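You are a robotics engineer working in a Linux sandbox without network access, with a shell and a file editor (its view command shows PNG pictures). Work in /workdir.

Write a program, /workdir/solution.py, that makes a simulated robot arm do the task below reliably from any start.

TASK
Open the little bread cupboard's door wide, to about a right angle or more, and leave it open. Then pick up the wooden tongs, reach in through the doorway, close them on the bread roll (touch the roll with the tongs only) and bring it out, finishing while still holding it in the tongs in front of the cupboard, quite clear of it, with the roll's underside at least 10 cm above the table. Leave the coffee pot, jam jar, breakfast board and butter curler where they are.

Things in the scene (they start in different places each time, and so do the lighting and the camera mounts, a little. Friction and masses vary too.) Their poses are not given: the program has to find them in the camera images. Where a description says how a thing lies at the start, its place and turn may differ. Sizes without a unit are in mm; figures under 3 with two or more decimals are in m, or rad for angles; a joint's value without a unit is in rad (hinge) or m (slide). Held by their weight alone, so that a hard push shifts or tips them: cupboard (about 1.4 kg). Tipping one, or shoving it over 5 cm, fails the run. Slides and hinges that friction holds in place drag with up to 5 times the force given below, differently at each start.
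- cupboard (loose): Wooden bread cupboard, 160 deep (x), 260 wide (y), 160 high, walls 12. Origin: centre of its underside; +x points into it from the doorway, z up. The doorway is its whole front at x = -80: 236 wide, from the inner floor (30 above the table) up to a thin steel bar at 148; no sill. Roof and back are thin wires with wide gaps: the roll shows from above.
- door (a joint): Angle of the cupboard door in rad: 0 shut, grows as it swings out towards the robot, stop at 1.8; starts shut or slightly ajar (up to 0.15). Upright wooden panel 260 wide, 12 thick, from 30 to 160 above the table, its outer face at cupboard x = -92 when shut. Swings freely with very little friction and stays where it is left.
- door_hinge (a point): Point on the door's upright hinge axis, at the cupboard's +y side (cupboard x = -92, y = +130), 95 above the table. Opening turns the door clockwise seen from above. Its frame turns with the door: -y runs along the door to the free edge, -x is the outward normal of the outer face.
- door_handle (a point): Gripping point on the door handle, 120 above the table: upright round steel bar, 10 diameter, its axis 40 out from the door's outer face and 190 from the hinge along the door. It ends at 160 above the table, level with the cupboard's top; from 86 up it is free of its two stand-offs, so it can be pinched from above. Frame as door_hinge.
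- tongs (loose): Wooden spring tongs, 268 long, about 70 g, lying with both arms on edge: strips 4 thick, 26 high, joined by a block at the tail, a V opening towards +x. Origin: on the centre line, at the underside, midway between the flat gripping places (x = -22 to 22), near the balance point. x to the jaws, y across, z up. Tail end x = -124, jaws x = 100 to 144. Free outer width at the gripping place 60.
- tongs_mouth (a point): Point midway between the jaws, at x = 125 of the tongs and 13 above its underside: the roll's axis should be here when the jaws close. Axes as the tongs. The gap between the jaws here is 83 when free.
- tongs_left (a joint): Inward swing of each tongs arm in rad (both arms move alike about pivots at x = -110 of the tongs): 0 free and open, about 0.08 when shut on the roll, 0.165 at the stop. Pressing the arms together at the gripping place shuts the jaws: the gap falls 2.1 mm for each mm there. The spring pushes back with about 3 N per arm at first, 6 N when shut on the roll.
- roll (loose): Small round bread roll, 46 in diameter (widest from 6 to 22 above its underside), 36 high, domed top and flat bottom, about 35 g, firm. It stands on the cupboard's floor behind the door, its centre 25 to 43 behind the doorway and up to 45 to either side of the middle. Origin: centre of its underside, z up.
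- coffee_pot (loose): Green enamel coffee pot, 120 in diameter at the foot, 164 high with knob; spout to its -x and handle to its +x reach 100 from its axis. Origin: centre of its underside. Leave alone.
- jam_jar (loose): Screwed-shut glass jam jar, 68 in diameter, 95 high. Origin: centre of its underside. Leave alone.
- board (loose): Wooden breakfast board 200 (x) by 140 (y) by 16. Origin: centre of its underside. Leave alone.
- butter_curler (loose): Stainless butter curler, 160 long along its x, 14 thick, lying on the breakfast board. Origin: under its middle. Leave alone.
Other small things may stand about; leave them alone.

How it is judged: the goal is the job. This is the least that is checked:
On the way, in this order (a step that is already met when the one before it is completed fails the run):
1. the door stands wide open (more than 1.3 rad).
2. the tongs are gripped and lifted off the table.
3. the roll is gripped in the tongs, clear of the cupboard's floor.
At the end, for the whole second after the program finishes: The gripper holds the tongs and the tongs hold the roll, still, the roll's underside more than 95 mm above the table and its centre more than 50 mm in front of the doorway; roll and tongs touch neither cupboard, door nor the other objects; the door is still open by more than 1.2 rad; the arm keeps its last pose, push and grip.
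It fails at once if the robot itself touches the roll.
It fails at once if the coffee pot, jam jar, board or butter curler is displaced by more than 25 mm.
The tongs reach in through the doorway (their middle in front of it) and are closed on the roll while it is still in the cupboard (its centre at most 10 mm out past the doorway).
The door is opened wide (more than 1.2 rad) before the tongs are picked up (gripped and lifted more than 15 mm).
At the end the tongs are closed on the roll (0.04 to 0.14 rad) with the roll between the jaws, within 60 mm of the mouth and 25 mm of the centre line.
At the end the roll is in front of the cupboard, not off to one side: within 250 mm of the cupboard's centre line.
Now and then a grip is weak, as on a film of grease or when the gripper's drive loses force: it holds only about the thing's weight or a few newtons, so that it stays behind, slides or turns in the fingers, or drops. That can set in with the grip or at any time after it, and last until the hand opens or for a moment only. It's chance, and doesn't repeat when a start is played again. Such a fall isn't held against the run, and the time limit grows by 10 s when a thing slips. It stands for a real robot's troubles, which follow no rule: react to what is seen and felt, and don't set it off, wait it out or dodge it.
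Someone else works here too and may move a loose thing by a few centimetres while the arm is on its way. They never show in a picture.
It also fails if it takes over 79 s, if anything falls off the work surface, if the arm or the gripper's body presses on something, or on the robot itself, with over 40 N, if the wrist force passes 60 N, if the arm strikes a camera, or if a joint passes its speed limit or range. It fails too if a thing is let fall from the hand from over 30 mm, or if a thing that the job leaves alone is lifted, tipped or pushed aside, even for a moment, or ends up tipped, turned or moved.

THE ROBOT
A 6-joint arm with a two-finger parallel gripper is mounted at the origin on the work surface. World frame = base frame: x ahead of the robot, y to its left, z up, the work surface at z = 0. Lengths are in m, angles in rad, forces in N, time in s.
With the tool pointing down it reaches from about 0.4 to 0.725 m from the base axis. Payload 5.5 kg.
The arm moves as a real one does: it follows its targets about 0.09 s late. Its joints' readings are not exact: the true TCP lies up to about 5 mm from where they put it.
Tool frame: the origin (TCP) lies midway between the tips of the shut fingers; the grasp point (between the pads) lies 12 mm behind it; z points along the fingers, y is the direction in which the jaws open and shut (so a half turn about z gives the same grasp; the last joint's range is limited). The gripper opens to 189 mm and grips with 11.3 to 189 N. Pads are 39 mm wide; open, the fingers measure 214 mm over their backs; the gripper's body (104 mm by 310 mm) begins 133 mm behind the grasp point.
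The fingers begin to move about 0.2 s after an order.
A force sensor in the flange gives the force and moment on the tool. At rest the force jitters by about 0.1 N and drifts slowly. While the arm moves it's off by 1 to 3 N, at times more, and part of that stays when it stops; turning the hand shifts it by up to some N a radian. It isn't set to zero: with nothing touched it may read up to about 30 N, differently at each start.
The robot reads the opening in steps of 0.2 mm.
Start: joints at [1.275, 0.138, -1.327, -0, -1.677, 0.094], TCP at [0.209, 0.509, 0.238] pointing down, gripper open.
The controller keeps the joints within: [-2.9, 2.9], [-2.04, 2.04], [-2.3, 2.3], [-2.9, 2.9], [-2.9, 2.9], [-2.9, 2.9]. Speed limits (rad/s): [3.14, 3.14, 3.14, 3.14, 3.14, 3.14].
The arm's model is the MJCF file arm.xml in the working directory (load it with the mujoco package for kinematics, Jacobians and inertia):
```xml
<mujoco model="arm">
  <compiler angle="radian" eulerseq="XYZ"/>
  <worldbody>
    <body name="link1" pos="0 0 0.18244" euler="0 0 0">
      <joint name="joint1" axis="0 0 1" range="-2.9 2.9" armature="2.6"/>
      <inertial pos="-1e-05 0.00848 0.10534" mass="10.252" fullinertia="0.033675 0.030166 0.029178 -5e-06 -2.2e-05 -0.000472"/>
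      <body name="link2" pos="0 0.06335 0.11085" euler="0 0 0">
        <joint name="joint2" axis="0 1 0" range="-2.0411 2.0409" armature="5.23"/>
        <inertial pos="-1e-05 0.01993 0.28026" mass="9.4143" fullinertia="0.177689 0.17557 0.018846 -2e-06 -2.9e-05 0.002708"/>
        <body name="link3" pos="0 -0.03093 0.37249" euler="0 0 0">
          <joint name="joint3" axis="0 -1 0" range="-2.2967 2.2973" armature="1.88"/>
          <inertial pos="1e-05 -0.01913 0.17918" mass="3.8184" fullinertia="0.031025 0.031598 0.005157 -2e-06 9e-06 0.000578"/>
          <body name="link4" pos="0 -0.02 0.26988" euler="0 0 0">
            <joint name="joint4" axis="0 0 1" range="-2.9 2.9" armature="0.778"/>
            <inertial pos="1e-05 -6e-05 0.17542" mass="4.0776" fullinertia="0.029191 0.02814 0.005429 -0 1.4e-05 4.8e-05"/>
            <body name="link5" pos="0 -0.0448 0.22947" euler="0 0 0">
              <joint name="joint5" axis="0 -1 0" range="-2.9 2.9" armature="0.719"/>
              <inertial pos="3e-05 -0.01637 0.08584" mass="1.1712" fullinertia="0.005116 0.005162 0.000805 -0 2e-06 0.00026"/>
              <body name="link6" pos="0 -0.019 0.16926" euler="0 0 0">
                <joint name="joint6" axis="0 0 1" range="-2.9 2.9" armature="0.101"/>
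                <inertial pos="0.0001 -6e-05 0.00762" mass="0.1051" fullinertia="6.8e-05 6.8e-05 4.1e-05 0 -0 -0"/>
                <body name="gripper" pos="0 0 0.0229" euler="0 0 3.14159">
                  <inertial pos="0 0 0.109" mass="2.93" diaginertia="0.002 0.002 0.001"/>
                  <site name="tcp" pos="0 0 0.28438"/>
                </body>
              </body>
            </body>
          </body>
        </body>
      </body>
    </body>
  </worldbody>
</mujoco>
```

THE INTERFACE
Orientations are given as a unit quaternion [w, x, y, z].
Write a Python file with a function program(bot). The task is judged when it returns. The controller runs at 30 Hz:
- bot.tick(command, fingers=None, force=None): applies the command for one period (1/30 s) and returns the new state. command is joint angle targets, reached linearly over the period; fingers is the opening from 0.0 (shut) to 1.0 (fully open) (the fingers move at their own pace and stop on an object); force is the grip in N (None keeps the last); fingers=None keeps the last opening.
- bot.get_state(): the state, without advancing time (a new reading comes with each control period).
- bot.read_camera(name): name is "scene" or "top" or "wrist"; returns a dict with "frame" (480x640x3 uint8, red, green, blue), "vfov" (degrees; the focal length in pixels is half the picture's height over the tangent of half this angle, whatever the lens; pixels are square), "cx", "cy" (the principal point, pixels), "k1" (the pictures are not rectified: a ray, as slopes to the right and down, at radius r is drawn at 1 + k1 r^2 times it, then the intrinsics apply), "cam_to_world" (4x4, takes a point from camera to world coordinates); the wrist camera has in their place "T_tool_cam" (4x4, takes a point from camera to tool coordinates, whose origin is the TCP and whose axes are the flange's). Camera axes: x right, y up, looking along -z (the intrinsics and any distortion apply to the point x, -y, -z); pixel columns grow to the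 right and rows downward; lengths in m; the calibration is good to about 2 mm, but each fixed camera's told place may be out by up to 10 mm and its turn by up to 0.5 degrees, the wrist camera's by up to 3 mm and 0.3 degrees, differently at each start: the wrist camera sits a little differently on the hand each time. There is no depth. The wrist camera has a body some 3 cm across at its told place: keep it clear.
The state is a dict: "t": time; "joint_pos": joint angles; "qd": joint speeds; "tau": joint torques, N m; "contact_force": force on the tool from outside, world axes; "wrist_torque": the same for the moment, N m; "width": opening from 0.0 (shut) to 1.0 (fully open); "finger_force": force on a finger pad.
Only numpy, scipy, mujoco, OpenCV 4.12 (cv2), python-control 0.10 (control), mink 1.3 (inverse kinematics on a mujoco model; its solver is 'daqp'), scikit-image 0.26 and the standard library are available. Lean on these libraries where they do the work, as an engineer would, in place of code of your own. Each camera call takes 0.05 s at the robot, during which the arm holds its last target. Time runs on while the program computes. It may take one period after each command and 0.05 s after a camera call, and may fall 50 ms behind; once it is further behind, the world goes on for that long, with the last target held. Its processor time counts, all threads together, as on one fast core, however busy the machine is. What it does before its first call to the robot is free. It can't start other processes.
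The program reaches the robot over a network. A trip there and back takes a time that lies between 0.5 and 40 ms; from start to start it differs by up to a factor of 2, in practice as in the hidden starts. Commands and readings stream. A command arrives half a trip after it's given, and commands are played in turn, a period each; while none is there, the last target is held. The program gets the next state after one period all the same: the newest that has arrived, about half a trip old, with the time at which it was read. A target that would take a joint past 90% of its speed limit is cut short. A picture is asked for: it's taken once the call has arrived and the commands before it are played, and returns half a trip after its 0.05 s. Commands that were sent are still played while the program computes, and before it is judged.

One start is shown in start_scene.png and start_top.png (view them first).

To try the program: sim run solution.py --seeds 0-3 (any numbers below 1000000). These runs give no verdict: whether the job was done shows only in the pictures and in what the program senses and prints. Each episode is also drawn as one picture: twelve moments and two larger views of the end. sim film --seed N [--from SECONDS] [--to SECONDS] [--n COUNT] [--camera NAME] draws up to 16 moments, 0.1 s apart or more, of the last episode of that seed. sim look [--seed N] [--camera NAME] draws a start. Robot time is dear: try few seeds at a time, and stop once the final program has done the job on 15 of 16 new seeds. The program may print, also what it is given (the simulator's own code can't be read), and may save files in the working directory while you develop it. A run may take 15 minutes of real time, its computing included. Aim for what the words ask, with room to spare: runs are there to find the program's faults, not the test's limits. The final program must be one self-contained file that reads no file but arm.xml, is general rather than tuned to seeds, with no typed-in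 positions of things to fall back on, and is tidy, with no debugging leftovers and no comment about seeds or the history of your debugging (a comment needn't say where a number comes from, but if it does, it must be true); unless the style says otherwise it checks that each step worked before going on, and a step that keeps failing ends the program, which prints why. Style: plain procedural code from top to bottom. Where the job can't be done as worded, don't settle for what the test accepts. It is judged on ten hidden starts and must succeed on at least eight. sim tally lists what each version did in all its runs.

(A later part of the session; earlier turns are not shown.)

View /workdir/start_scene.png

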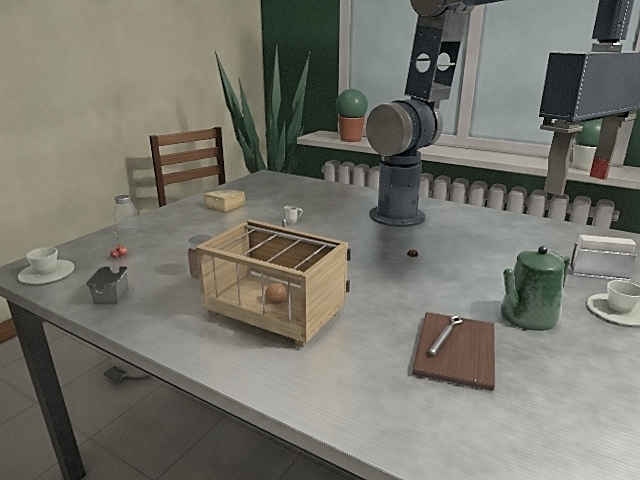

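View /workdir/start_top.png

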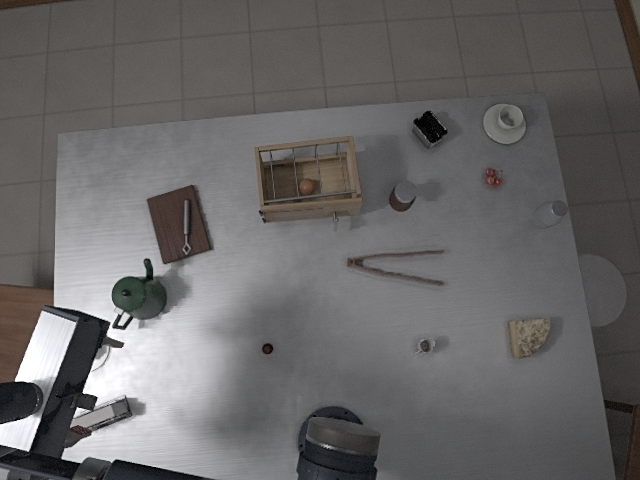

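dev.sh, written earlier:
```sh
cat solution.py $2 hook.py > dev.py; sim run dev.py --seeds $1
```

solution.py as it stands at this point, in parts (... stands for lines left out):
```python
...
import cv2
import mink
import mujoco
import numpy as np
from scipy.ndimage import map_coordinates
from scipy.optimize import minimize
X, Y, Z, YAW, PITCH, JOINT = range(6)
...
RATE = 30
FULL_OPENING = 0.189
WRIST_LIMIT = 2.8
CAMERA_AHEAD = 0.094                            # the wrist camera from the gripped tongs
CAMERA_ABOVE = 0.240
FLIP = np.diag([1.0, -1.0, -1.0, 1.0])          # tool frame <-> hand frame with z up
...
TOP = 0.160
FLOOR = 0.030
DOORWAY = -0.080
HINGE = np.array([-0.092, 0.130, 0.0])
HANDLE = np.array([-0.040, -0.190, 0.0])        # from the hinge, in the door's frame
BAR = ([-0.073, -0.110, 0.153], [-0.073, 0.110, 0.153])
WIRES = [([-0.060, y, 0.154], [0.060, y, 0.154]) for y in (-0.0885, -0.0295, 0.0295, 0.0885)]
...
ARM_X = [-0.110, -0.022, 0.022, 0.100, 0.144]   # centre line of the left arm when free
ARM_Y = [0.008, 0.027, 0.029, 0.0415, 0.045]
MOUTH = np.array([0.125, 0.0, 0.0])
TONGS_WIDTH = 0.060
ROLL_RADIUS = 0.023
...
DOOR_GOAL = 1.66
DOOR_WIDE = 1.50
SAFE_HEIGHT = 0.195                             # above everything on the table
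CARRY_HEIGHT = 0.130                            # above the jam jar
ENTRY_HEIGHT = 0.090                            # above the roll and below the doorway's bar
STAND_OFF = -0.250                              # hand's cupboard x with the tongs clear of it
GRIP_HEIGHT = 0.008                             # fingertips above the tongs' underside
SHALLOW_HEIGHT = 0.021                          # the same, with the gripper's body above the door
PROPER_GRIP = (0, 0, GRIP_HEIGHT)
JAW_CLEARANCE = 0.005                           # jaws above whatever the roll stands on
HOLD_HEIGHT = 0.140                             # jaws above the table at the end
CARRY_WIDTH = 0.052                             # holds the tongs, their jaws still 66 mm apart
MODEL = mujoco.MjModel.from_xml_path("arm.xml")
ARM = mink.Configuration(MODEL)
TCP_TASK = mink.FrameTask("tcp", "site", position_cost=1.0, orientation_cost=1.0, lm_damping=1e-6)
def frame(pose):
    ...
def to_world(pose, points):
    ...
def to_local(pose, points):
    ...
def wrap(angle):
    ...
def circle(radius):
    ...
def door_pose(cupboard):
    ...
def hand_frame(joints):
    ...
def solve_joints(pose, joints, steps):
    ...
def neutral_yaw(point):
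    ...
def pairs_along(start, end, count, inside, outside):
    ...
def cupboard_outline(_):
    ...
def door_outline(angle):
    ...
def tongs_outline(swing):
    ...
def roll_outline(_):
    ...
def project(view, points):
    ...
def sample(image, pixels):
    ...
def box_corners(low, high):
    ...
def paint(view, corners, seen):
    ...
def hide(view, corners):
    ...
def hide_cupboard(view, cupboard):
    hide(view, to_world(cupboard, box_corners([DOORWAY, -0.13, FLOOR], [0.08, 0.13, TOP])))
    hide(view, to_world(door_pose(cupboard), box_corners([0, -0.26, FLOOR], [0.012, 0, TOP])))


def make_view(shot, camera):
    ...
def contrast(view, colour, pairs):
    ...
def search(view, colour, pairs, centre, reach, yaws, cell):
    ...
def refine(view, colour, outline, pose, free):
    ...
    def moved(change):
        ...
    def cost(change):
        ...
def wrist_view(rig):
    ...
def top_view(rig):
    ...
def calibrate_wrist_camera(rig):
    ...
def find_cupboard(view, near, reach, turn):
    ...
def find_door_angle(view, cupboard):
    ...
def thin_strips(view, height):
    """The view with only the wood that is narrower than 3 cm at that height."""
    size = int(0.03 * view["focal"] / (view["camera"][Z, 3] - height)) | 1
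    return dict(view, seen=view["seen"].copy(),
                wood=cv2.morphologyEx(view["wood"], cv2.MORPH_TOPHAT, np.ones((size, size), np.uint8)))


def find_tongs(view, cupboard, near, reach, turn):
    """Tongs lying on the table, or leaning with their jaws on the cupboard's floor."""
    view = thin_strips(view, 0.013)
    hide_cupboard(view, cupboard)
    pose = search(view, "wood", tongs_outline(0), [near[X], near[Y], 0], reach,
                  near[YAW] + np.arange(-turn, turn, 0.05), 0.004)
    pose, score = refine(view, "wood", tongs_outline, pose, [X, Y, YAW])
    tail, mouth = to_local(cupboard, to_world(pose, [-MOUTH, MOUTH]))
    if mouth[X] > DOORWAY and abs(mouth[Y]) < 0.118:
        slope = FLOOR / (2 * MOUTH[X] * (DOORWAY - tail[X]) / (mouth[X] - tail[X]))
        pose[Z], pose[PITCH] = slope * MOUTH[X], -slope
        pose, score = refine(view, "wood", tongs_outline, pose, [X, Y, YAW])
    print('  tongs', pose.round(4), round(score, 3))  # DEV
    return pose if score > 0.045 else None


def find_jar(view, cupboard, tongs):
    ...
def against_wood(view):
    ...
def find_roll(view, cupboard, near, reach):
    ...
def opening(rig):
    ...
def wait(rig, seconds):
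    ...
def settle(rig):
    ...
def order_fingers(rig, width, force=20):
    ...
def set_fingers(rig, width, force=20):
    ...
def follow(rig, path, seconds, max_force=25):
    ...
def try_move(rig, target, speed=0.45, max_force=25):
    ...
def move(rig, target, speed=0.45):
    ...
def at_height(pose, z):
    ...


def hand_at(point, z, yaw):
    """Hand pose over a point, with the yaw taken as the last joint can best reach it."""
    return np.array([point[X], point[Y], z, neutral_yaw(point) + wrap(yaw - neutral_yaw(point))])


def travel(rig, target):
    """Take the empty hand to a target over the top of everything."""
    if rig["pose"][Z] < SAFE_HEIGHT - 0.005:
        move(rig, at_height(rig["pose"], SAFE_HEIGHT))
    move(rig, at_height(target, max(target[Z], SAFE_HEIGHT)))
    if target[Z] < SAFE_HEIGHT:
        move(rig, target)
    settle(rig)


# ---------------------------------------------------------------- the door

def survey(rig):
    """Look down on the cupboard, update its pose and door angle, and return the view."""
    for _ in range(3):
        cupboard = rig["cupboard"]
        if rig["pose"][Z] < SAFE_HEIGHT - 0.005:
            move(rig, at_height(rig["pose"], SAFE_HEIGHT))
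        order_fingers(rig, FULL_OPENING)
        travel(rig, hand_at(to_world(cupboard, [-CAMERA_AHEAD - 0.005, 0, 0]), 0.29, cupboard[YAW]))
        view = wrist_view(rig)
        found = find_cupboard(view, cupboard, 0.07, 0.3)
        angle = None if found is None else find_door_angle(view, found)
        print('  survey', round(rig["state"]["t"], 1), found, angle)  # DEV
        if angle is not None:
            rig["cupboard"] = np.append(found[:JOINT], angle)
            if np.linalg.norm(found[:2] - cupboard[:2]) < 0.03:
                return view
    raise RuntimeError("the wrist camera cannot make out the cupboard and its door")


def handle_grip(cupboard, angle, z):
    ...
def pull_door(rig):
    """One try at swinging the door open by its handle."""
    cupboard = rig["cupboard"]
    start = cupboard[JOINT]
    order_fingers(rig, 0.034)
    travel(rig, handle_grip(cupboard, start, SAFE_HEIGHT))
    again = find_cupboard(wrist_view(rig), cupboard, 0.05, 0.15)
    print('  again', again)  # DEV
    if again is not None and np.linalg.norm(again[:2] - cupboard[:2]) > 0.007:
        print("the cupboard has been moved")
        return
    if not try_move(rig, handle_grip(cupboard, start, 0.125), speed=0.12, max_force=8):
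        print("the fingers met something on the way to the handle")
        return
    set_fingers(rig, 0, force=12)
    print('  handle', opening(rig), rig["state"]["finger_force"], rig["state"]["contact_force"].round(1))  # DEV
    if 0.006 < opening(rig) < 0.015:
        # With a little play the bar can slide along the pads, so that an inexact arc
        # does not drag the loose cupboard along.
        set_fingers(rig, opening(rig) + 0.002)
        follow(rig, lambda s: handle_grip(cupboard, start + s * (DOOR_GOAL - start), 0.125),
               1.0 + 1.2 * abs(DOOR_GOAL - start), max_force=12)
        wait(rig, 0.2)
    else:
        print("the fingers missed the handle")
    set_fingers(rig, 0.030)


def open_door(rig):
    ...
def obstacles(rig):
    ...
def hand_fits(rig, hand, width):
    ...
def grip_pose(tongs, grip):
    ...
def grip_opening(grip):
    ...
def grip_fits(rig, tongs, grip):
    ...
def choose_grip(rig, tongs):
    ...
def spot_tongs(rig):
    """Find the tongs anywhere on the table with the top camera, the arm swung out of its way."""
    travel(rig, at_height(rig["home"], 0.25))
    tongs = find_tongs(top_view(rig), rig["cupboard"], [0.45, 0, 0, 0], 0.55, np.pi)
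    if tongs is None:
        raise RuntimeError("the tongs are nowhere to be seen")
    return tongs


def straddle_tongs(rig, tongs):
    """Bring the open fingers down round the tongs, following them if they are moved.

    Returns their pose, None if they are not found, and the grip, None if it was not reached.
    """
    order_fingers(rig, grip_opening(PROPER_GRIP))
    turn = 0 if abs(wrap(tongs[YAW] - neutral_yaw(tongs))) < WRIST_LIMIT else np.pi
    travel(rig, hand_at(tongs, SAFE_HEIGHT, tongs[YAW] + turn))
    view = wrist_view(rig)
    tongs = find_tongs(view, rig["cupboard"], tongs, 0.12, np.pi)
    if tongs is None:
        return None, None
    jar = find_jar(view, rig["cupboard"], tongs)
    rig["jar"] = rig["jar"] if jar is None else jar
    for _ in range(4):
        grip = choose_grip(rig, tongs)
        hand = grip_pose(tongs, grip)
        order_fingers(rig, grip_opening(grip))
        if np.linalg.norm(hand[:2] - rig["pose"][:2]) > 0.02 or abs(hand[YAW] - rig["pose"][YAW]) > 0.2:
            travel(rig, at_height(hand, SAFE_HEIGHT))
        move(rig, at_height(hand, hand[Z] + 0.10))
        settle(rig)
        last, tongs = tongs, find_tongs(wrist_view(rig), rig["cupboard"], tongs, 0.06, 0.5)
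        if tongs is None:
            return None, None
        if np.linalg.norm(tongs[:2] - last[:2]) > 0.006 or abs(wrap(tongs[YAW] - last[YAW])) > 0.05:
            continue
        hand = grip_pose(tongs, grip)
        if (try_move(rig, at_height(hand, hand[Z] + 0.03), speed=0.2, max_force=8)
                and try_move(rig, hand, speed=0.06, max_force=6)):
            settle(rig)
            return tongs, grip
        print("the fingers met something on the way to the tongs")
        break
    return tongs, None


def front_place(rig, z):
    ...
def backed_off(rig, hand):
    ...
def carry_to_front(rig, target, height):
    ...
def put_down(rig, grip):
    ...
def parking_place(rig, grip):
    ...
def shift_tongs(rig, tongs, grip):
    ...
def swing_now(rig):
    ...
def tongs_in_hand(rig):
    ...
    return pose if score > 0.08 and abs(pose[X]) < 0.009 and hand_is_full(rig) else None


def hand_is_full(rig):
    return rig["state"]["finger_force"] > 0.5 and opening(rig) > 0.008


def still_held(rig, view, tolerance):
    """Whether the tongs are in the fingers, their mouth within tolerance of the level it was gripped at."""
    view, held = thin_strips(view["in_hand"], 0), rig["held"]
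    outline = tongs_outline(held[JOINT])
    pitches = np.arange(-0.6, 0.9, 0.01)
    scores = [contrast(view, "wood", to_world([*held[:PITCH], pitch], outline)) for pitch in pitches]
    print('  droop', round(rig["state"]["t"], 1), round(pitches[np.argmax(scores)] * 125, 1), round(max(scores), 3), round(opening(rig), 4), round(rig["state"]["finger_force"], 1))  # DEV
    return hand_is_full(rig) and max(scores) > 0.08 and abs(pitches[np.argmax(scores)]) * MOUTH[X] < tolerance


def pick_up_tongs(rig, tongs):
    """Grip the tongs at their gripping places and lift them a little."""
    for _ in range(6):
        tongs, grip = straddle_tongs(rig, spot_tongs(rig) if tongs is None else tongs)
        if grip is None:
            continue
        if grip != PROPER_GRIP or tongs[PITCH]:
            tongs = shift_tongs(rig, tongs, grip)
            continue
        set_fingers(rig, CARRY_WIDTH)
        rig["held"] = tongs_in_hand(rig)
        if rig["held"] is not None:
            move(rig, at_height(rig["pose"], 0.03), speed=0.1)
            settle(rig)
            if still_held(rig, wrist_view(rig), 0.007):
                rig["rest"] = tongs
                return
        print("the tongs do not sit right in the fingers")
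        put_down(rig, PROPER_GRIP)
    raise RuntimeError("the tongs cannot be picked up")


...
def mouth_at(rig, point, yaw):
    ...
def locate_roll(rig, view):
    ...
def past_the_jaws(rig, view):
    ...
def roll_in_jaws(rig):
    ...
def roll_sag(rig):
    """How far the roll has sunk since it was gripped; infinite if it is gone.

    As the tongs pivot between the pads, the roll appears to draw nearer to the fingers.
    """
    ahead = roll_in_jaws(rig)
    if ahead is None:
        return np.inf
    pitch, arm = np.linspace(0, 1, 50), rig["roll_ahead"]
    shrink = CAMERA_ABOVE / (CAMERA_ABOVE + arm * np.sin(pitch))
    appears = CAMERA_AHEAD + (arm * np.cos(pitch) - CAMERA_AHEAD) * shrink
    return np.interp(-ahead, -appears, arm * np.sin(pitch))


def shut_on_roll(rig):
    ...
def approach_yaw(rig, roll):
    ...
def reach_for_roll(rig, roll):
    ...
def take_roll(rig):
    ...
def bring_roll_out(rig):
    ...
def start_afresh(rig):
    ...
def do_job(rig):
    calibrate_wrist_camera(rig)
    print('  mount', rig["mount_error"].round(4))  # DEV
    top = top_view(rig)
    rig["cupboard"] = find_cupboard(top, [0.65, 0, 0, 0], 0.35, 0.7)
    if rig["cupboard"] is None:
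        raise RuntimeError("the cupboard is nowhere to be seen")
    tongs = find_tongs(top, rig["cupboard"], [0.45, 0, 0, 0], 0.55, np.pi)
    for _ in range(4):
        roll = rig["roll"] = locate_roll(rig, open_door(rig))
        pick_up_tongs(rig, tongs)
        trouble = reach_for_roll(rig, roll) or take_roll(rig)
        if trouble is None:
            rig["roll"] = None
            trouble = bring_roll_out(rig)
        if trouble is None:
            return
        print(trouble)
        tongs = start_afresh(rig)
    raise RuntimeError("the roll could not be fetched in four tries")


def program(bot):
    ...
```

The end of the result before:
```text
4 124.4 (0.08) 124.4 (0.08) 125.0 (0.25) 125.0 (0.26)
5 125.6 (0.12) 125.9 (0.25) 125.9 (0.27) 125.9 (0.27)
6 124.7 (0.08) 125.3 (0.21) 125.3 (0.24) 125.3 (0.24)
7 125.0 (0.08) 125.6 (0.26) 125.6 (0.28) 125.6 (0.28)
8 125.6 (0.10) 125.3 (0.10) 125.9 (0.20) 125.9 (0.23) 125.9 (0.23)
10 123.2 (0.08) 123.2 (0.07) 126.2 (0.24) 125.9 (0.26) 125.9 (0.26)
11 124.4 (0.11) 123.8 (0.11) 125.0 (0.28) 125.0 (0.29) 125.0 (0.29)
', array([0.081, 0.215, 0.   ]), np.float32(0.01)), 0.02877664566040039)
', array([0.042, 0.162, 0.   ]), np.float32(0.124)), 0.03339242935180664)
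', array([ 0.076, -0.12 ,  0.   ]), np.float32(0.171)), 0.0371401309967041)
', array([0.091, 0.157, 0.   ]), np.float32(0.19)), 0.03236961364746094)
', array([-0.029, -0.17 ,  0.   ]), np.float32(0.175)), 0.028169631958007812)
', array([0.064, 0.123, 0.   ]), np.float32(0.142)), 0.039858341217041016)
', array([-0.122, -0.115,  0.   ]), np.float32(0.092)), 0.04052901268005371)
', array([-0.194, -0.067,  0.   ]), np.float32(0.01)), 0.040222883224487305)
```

```bash
cd /workdir; python - <<'E'
s=open('solution.py').read()
a='''    pitch, arm = np.linspace(0, 1, 50), rig["roll_ahead"]
'''
assert a in s
s=s.replace(a,'''    arm = rig["roll_ahead"] = max(rig["roll_ahead"], ahead)
    pitch = np.linspace(0, 1, 50)
''')
open('solution.py','w').write(s)
E
for s in 123 31 83 1; do bash dev.sh $s; done
```

```text
seed 123: ran (57.24 s, 2.11 s of it while the program computed)
  peaks (forces smoothed over 0.04 s; joint_speed as a share of its limit): {'wrist_N': 9.93, 'joint_speed': 0.62}; upsets: ['tongs was moved 18 mm at 4.5 s']
  printed:
      mount [-0.0003  0.0013 -0.    ]
      tongs [ 0.5682 -0.2237  0.     -1.3151  0.      0.    ] 0.1
      survey 3.6 [ 0.7485 -0.0718  0.     -0.1125  0.      0.    ] 0.135
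      again [ 0.7488 -0.0713  0.     -0.1094  0.      0.    ]
      handle 0.009682541366143403 12.00018659234047 [-11.4  -3.6  -4.2]
      survey 13.4 [ 0.7474 -0.0718  0.     -0.1085  0.      0.    ] 1.645
      roll [-0.0335  0.0023  0.03  ] 0.111
      tongs [ 0.5734 -0.2417  0.     -1.3109  0.      0.    ] 0.276
      jar [0.071 0.131 0.   ] 0.136
      tongs [ 0.5719 -0.2407  0.     -1.311   0.      0.    ] 0.288
    laying the tongs down where they can be gripped properly
      tongs [ 0.4358 -0.1709  0.      0.783   0.      0.    ] 0.074
      jar [-0.014 -0.057  0.   ] 0.07
      tongs [ 0.4916 -0.2051  0.      1.2823  0.      0.    ] 0.054
      tongs [ 0.4494 -0.2515  0.      1.7251  0.      0.    ] 0.002
      tongs [ 0.5457  0.1441  0.     -0.0557  0.      0.    ] 0.049
      tongs [ 0.531   0.2588  0.     -1.2553  0.      0.    ] 0.039
      tongs [ 0.5458  0.1441  0.     -0.0559  0.      0.    ] 0.048
      tongs [ 0.531   0.2582  0.     -1.2555  0.      0.    ] 0.04
      tongs [ 0.5458  0.1441  0.     -0.055   0.      0.    ] 0.049
      tongs [ 0.5307  0.2588  0.     -1.2549  0.      0.    ] 0.04
      tongs [ 0.5458  0.1441  0.     -0.0554  0.      0.    ] 0.049
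      tongs [ 0.5308  0.2588  0.     -1.2554  0.      0.    ] 0.04
    giving up: the tongs cannot be picked up
    log 12
seed 123 drawn, picture: /workdir/pics/film_15_123.png
1 run
seed 31: ran (43.98 s, 0.68 s of it while the program computed)
  peaks (forces smoothed over 0.04 s; joint_speed as a share of its limit): {'wrist_N': 5.85, 'joint_speed': 0.62}; upsets: ['tongs was moved 18 mm at 14.7 s']
  printed:
      mount [-0.002  0.003 -0.   ]
      tongs [ 0.5471 -0.3142  0.      1.3111  0.      0.    ] 0.084
      survey 3.5 [ 0.7407 -0.0333  0.     -0.0111  0.      0.    ] 0.105
      again [ 0.7431 -0.0316  0.     -0.0053  0.      0.    ]
      handle 0.009682541366143403 11.999853104352951 [-6.9 -3.4  0.9]
      survey 13.4 [ 0.7386 -0.0336  0.     -0.0075  0.      0.    ] 1.6400000000000001
      roll [-0.0319 -0.0329  0.03  ] 0.101
      tongs [ 0.5334 -0.3035  0.      1.3118  0.      0.    ] 0.242
      jar [-0.038 -0.093  0.   ] 0.189
      tongs [ 0.5327 -0.3053  0.      1.3113  0.      0.    ] 0.259
    laying the tongs down where they can be gripped properly
      tongs [ 0.4906 -0.0931  0.     -0.0139  0.      0.    ] 0.22
      jar [ 0.146 -0.073  0.   ] 0.013
      tongs [ 0.4902 -0.0925  0.     -0.0157  0.      0.    ] 0.244
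      in hand 32.5 [ 0.0028 -0.0006 -0.008   0.0019  0.      0.0288] 0.303 0.0521 4.0
      droop 33.3 0.0 0.314 0.0521 3.8
      droop 35.8 -1.2 0.302 0.0521 3.8
      droop 36.9 0.0 0.187 0.0521 3.8
      roll [-0.0331 -0.0324  0.03  ] 0.121
      jaws 38.6 0.1235 0.098 0.0424 26.2
      jaws 39.5 0.1235 0.131 0.0424 26.2
      jaws 40.8 0.1244 0.247 0.0424 26.2
      jaws 42.2 0.1244 0.263 0.0424 26.2
      jaws 42.7 0.1244 0.263 0.0424 26.2
    holding the roll in the tongs, door open by 1.64 rad
    log 13
seed 31 drawn, picture: /workdir/pics/film_16_31.png
1 run
seed 83: ran (33.17 s, 0.53 s of it while the program computed)
  peaks (forces smoothed over 0.04 s; joint_speed as a share of its limit): {'wrist_N': 4.58, 'joint_speed': 0.62}; upsets: ['tongs was moved 24 mm at 15.0 s']
  printed:
      mount [-0.0006 -0.0008 -0.    ]
      tongs [ 0.4901 -0.3842  0.     -1.8569  0.      0.    ] 0.105
      survey 3.8 [ 0.6958 -0.1546  0.     -0.065   0.      0.    ] 0.08
      again [ 0.6974 -0.1522  0.     -0.0599  0.      0.    ]
      handle 0.009682541366143403 11.99990138411522 [-7.4  0.8  0. ]
      survey 13.7 [ 0.6952 -0.1546  0.     -0.0652  0.      0.    ] 1.62
      roll [-0.0362 -0.0218  0.03  ] 0.104
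      tongs [ 0.455  -0.3826  0.     -1.8568  0.      0.    ] 0.321
      jar [-0.039  0.114  0.   ] 0.137
      tongs [ 0.4556 -0.381   0.     -1.8578  0.      0.    ] 0.356
      in hand 19.9 [ 0.0013 -0.0001 -0.008  -0.0046  0.      0.0298] 0.429 0.0521 3.8
      droop 20.8 0.0 0.433 0.0521 3.7
      droop 24.3 0.0 0.372 0.0521 3.7
      droop 25.3 -1.2 0.25 0.0521 3.7
      roll [-0.037  -0.0209  0.03  ] 0.113
      jaws 27.0 0.1238 0.102 0.0422 25.0
      jaws 27.9 0.1241 0.103 0.0422 25.0
      jaws 29.2 0.1244 0.265 0.0422 25.0
      jaws 31.0 0.1235 0.272 0.0422 25.0
      jaws 31.9 0.1241 0.273 0.0422 25.0
    holding the roll in the tongs, door open by 1.62 rad
    log 14
seed 83 drawn, picture: /workdir/pics/film_17_83.png
1 run
seed 1: ran (34.25 s, 0.49 s of it while the program computed)
  peaks (forces smoothed over 0.04 s; joint_speed as a share of its limit): {'wrist_N': 5.31, 'joint_speed': 0.62}
  printed:
      mount [ 0.0008 -0.0013 -0.    ]
      tongs [ 0.4905 -0.3708  0.     -2.1304  0.      0.    ] 0.149
      survey 3.5 [ 0.711  -0.0357  0.      0.1629  0.      0.    ] 0.04
      again [ 0.7118 -0.0345  0.      0.1648  0.      0.    ]
      handle 0.009682541366143403 11.999377012252808 [ 2.  -4.7 -2.2]
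      survey 13.6 [ 0.7099 -0.036   0.      0.1655  0.      0.    ] 1.645
      roll [-0.0208 -0.012   0.03  ] 0.078
      tongs [ 0.5003 -0.3882  0.     -2.1241  0.      0.    ] 0.253
      jar [-0.179  0.071  0.   ] 0.052
      tongs [ 0.4995 -0.3872  0.     -2.1226  0.      0.    ] 0.28
      in hand 20.4 [ 0.0019 -0.0007 -0.008   0.0021  0.      0.0297] 0.337 0.0521 3.8
      droop 21.2 0.0 0.339 0.0521 3.8
      droop 25.5 0.0 0.311 0.0521 3.8
      droop 26.7 -3.7 0.198 0.0521 3.8
      roll [-0.0225 -0.0119  0.03  ] 0.08
      jaws 28.4 0.1247 0.088 0.0424 25.0
      jaws 29.2 0.1247 0.087 0.0424 25.0
      jaws 30.8 0.1253 0.19 0.0424 25.0
      jaws 32.5 0.1247 0.229 0.0424 25.0
      jaws 32.9 0.1253 0.228 0.0424 25.0
    holding the roll in the tongs, door open by 1.65 rad
    log 15
seed 1 drawn, picture: /workdir/pics/film_18_1.png
1 run
```

```bash
cd /workdir; python -c "
import pickle,numpy as np
for n in (12,):
  _,S=pickle.load(open(f'data/r{n}.pk','rb'))
  print([(round(s['t'],1),round(s['width']*189,1),round(s['finger_force'],1),s['contact_force'].round(0).tolist(),s['f']) for s in S[::3] if 24.5<s['t']<28.5])
  print([(round(s['t'],1),round(s['f']*189,1)) for s in S if s['f'] is not None])"; sim film --seed 123 --from 24 --to 28.5 --n 16 --camera wrist
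```

```text
[(24.6, 15.2, 25.0, [-8.0, -3.0, -5.0], None), (24.7, 15.2, 25.0, [-8.0, -3.0, -4.0], None), (24.8, 15.2, 25.0, [-8.0, -3.0, -4.0], None), (24.9, 15.2, 25.0, [-8.0, -3.0, -4.0], None), (25.0, 15.2, 25.0, [-9.0, -3.0, -4.0], None), (25.1, 15.2, 25.0, [-9.0, -3.0, -4.0], None), (25.2, 15.2, 25.0, [-8.0, -3.0, -5.0], None), (25.3, 15.2, 25.0, [-8.0, -4.0, -4.0], None), (25.4, 15.2, 25.0, [-9.0, -4.0, -5.0], None), (25.5, 15.2, 25.0, [-8.0, -4.0, -5.0], None), (25.6, 15.2, 25.0, [-9.0, -4.0, -5.0], None), (25.7, 15.2, 25.0, [-10.0, -3.0, 3.0], None), (25.8, 15.2, 20.0, [-9.0, -3.0, 2.0], np.float64(0.5227241893908561)), (25.9, 15.2, 20.0, [-9.0, -3.0, 2.0], None), (26.0, 17.5, 5.6, [-9.0, -5.0, -0.0], None), (26.1, 40.8, 3.8, [-9.0, -3.0, -4.0], None), (26.2, 70.1, 2.3, [-9.0, -4.0, -4.0], None), (26.3, 94.1, 0.0, [-8.0, -4.0, -3.0], None), (26.4, 98.2, 0.0, [-9.0, -3.0, -3.0], None), (26.5, 98.7, 0.0, [-9.0, -3.0, -4.0], None), (26.6, 98.9, 0.0, [-9.0, -3.0, -4.0], None), (26.7, 98.9, 0.0, [-9.0, -3.0, -4.0], None), (26.8, 98.9, 0.0, [-6.0, -4.0, -4.0], None), (26.9, 83.7, 0.0, [-11.0, -4.0, -10.0], None), (27.0, 77.7, 1.8, [-8.0, -4.0, -9.0], None), (27.1, 77.0, 1.8, [-9.0, -2.0, -6.0], None), (27.2, 76.8, 1.8, [-9.0, -3.0, -3.0], None), (27.3, 76.8, 1.8, [-8.0, -4.0, -1.0], None), (27.4, 76.8, 1.8, [-9.0, -3.0, -1.0], None), (27.5, 76.8, 1.7, [-9.0, -3.0, -2.0], None), (27.6, 76.8, 1.7, [-8.0, -3.0, -4.0], None), (27.7, 76.8, 1.7, [-9.0, -4.0, -7.0], None), (27.8, 76.8, 1.6, [-4.0, -4.0, -3.0], None), (27.9, 76.8, 0.0, [-7.0, -4.0, -5.0], None), (28.0, 76.8, 0.0, [-11.0, -3.0, -4.0], None), (28.1, 76.8, 0.0, [-12.0, -3.0, -5.0], None), (28.2, 76.8, 0.0, [-10.0, -3.0, -4.0], None), (28.3, 76.8, 0.0, [-9.0, -4.0, -5.0], None), (28.4, 76.8, 0.0, [-8.0, -4.0, -4.0], None)]
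[(0.3, 189.0), (3.7, 34.0), (6.6, 0.0), (7.1, 11.7), (10.6, 30.0), (11.8, 189.0), (13.4, np.float64(76.8)), (14.9, np.float64(98.8)), (18.7, 0.0), (25.8, np.float64(98.8)), (26.6, np.float64(76.8)), (28.7, np.float64(92.4)), (30.9, np.float64(52.3)), (38.3, np.float64(76.8)), (43.4, np.float64(76.8)), (48.5, np.float64(76.8)), (53.5, np.float64(76.8))]
picture: /workdir/pics/part_2_123.png
```

```bash
cd /workdir; python - <<'E'
s=open('solution.py').read()
def rep(a,b,n=1):
    global s
    assert s.count(a)==n,(s.count(a),a);s=s.replace(a,b)
rep('''def travel(rig, target):
    """Take the empty hand to a target over the top of everything."""
    if rig["pose"][Z] < SAFE_HEIGHT - 0.005:
        move(rig, at_height(rig["pose"], SAFE_HEIGHT))
    move(rig, at_height(target, max(target[Z], SAFE_HEIGHT)))
    if target[Z] < SAFE_HEIGHT:
        move(rig, target)
    settle(rig)
''','''def travel(rig, target, width):
    """Raise the empty hand clear of everything, then take it to a high target and to this opening."""
    move(rig, at_height(rig["pose"], max(rig["pose"][Z], SAFE_HEIGHT)))
    order_fingers(rig, width)
    move(rig, target)
    settle(rig)
''')
rep('''        if rig["pose"][Z] < SAFE_HEIGHT - 0.005:
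            move(rig, at_height(rig["pose"], SAFE_HEIGHT))
        order_fingers(rig, FULL_OPENING)
''','')
rep('0.29, cupboard[YAW]))','0.29, cupboard[YAW]), FULL_OPENING)')
rep('''    order_fingers(rig, 0.034)
    travel(rig, handle_grip(cupboard, start, SAFE_HEIGHT))''','''    travel(rig, handle_grip(cupboard, start, SAFE_HEIGHT), 0.034)''')
rep('travel(rig, at_height(rig["home"], 0.25))','travel(rig, rig["home"], grip_opening(PROPER_GRIP))')
rep('''    order_fingers(rig, grip_opening(PROPER_GRIP))
''','')
rep('tongs[YAW] + turn))\n    view','tongs[YAW] + turn), grip_opening(PROPER_GRIP))\n    view')
rep('''        order_fingers(rig, grip_opening(grip))
        if np.linalg''','''        order_fingers(rig, grip_opening(grip))
        if np.linalg''')
rep('travel(rig, at_height(hand, SAFE_HEIGHT))','travel(rig, at_height(hand, SAFE_HEIGHT), grip_opening(grip))')
rep('''[0.012, 0, TOP])))
''','''[0.012, 0, TOP])))
    view["seen"] = cv2.erode(view["seen"], np.ones((9, 9), np.uint8))
''')
rep('def find_tongs(view, cupboard, near, reach, turn):','def find_tongs(view, cupboard, near, reach, turn, least=0.1):')
rep('''    return pose if score > 0.045 else None


def find_jar''','''    return pose if score > least else None


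def find_jar''')
rep('[0.45, 0, 0, 0], 0.55, np.pi)','[0.45, 0, 0, 0], 0.55, np.pi, least=0.04)',2)
open('solution.py','w').write(s)
E
cat > inj.py <<'E'

def _inject(name, nth, width, after, after_force):
    orig = globals()[name]; n = [0]
    def f(rig, *a):
        n[0] += 1
        if n[0] == nth:
            print('INJECT', name, nth, round(rig['state']['t'],1)); order_fingers(rig, width); wait(rig, 0.5); order_fingers(rig, after, after_force); wait(rig, 0.6)
            if name == 'still_held': a = (wrist_view(rig), a[1])
        return orig(rig, *a)
    globals()[name] = f
E
(cat inj.py; echo "_inject('still_held',2,0.066,0.052,20)")>iA.py
(cat inj.py; echo "_inject('still_held',3,0.066,0.052,20)")>iB.py
(cat inj.py; echo "_inject('roll_sag',2,0.050,0,25)")>iC.py
(cat inj.py; echo "_inject('roll_sag',3,0.066,0,25)")>iD.py
bash dev.sh 3 iA.py; bash dev.sh 0 iC.py
```

```text
seed 3: ran (38.98 s, 1.03 s of it while the program computed)
  peaks (forces smoothed over 0.04 s; joint_speed as a share of its limit): {'wrist_N': 34.02, 'joint_speed': 0.61}; upsets: ['tongs was moved 25 mm at 7.9 s']
  printed:
      mount [-0.0006  0.0004 -0.    ]
      tongs [ 0.5039 -0.2931  0.     -1.4717  0.      0.    ] 0.078
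      survey 3.3 [0.7241 0.0468 0.     0.033  0.     0.    ] 0.01
      again [0.7249 0.0475 0.     0.0245 0.     0.    ]
      handle 0.009682541366143403 12.00058400630951 [2.1 1.6 1. ]
      survey 13.5 [0.7237 0.047  0.     0.033  0.     0.    ] 1.6400000000000001
      roll [-0.0533 -0.0065  0.03  ] 0.105
      tongs [ 0.4864 -0.2615  0.     -1.4669  0.      0.    ] 0.229
      jar [0.042 0.162 0.   ] 0.123
      tongs [ 0.4865 -0.2606  0.     -1.4665  0.      0.    ] 0.259
      in hand 19.9 [ 0.0024 -0.0008 -0.008  -0.0014  0.      0.0283] 0.318 0.0521 3.9
      droop 20.7 1.3 0.316 0.0521 3.8
    INJECT still_held 2 24.4
      droop 25.7 55.0 0.123 0.0521 0.0
    the tongs slipped on the way
    the tongs have dropped
      survey 27.7 [0.7239 0.047  0.     0.0321 0.     0.    ] 1.6400000000000001
      roll [-0.3349 -0.0073  0.    ] 0.048
      roll [-0.0534 -0.0068  0.03  ] 0.105
      tongs [0.4811 0.0281 0.     0.0271 0.     0.    ] 0.062
      tongs [0.4761 0.0329 0.     0.0295 0.     0.    ] 0.224
      jar [0.098 0.107 0.   ] 0.022
      tongs [0.4748 0.0327 0.     0.0312 0.     0.    ] 0.249
    laying the tongs down where they can be gripped properly
      bump [0.475 0.033 0.031 0.031] [  5.9   4.7 -24.9]
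    giving up: the hand ran into something
    log 16
seed 3 drawn, picture: /workdir/pics/film_19_3.png
1 run
seed 0: ran (55.91 s, 0.96 s of it while the program computed)
  peaks (forces smoothed over 0.04 s; joint_speed as a share of its limit): {'wrist_N': 5.87, 'joint_speed': 0.62}
  printed:
      mount [ 0.0009  0.0009 -0.    ]
      tongs [ 0.4553 -0.3299  0.     -0.4565  0.      0.    ] 0.122
      survey 3.6 [ 0.7077 -0.0582  0.     -0.1729  0.      0.    ] 0.1
      again [ 0.7102 -0.058   0.     -0.1649  0.      0.    ]
      handle 0.009682541366143403 12.000045329332352 [  2.9   8.5 -10.2]
      survey 13.6 [ 0.707  -0.0581  0.     -0.1736  0.      0.    ] 1.6300000000000001
      roll [-0.0342 -0.0271  0.03  ] 0.076
      tongs [ 0.4475 -0.3326  0.     -0.4397  0.      0.    ] 0.302
      jar [0.081 0.215 0.   ] 0.009
      tongs [ 0.4472 -0.3328  0.     -0.4384  0.      0.    ] 0.346
      in hand 19.0 [ 0.0015 -0.0013 -0.008  -0.0011  0.      0.031 ] 0.404 0.0521 3.8
      droop 19.9 0.0 0.414 0.0521 3.8
      droop 23.6 1.3 0.391 0.0521 3.8
      droop 24.8 -3.7 0.26 0.0521 3.8
      roll [-0.0348 -0.0267  0.03  ] 0.094
      jaws 26.6 0.1238 0.086 0.0424 25.0
      jaws 27.4 0.1238 0.089 0.0424 25.0
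    INJECT roll_sag 2 28.6
      jaws 29.9 0.0965 0.101 0.0254 24.8
    the roll slipped on the way out
      survey 39.0 [ 0.7069 -0.058   0.     -0.17    0.      0.    ] 1.635
      roll [-0.1493 -0.0179  0.    ] 0.181
      tongs [ 0.4464 -0.3341  0.     -0.4416  0.      0.    ] 0.302
      jar [0.081 0.215 0.   ] 0.009
      tongs [ 0.446  -0.3341  0.     -0.442   0.      0.    ] 0.348
      in hand 44.5 [ 0.0016 -0.0013 -0.008   0.0003  0.      0.0308] 0.404 0.0521 4.0
      droop 45.3 0.0 0.417 0.0521 3.8
      droop 49.1 0.0 0.415 0.0521 3.8
      droop 49.2 0.0 0.415 0.0521 3.8
      roll [-0.1505 -0.0168  0.    ] 0.199
      jaws 51.5 0.1247 0.222 0.0422 25.0
      jaws 52.3 0.1238 0.243 0.0422 25.0
      jaws 52.4 0.1241 0.243 0.0422 25.0
      jaws 54.0 0.125 0.26 0.0422 25.0
      jaws 54.5 0.125 0.26 0.0422 25.0
    holding the roll in the tongs, door open by 1.64 rad
    log 17
seed 0 drawn, picture: /workdir/pics/film_20_0.png
1 run
```

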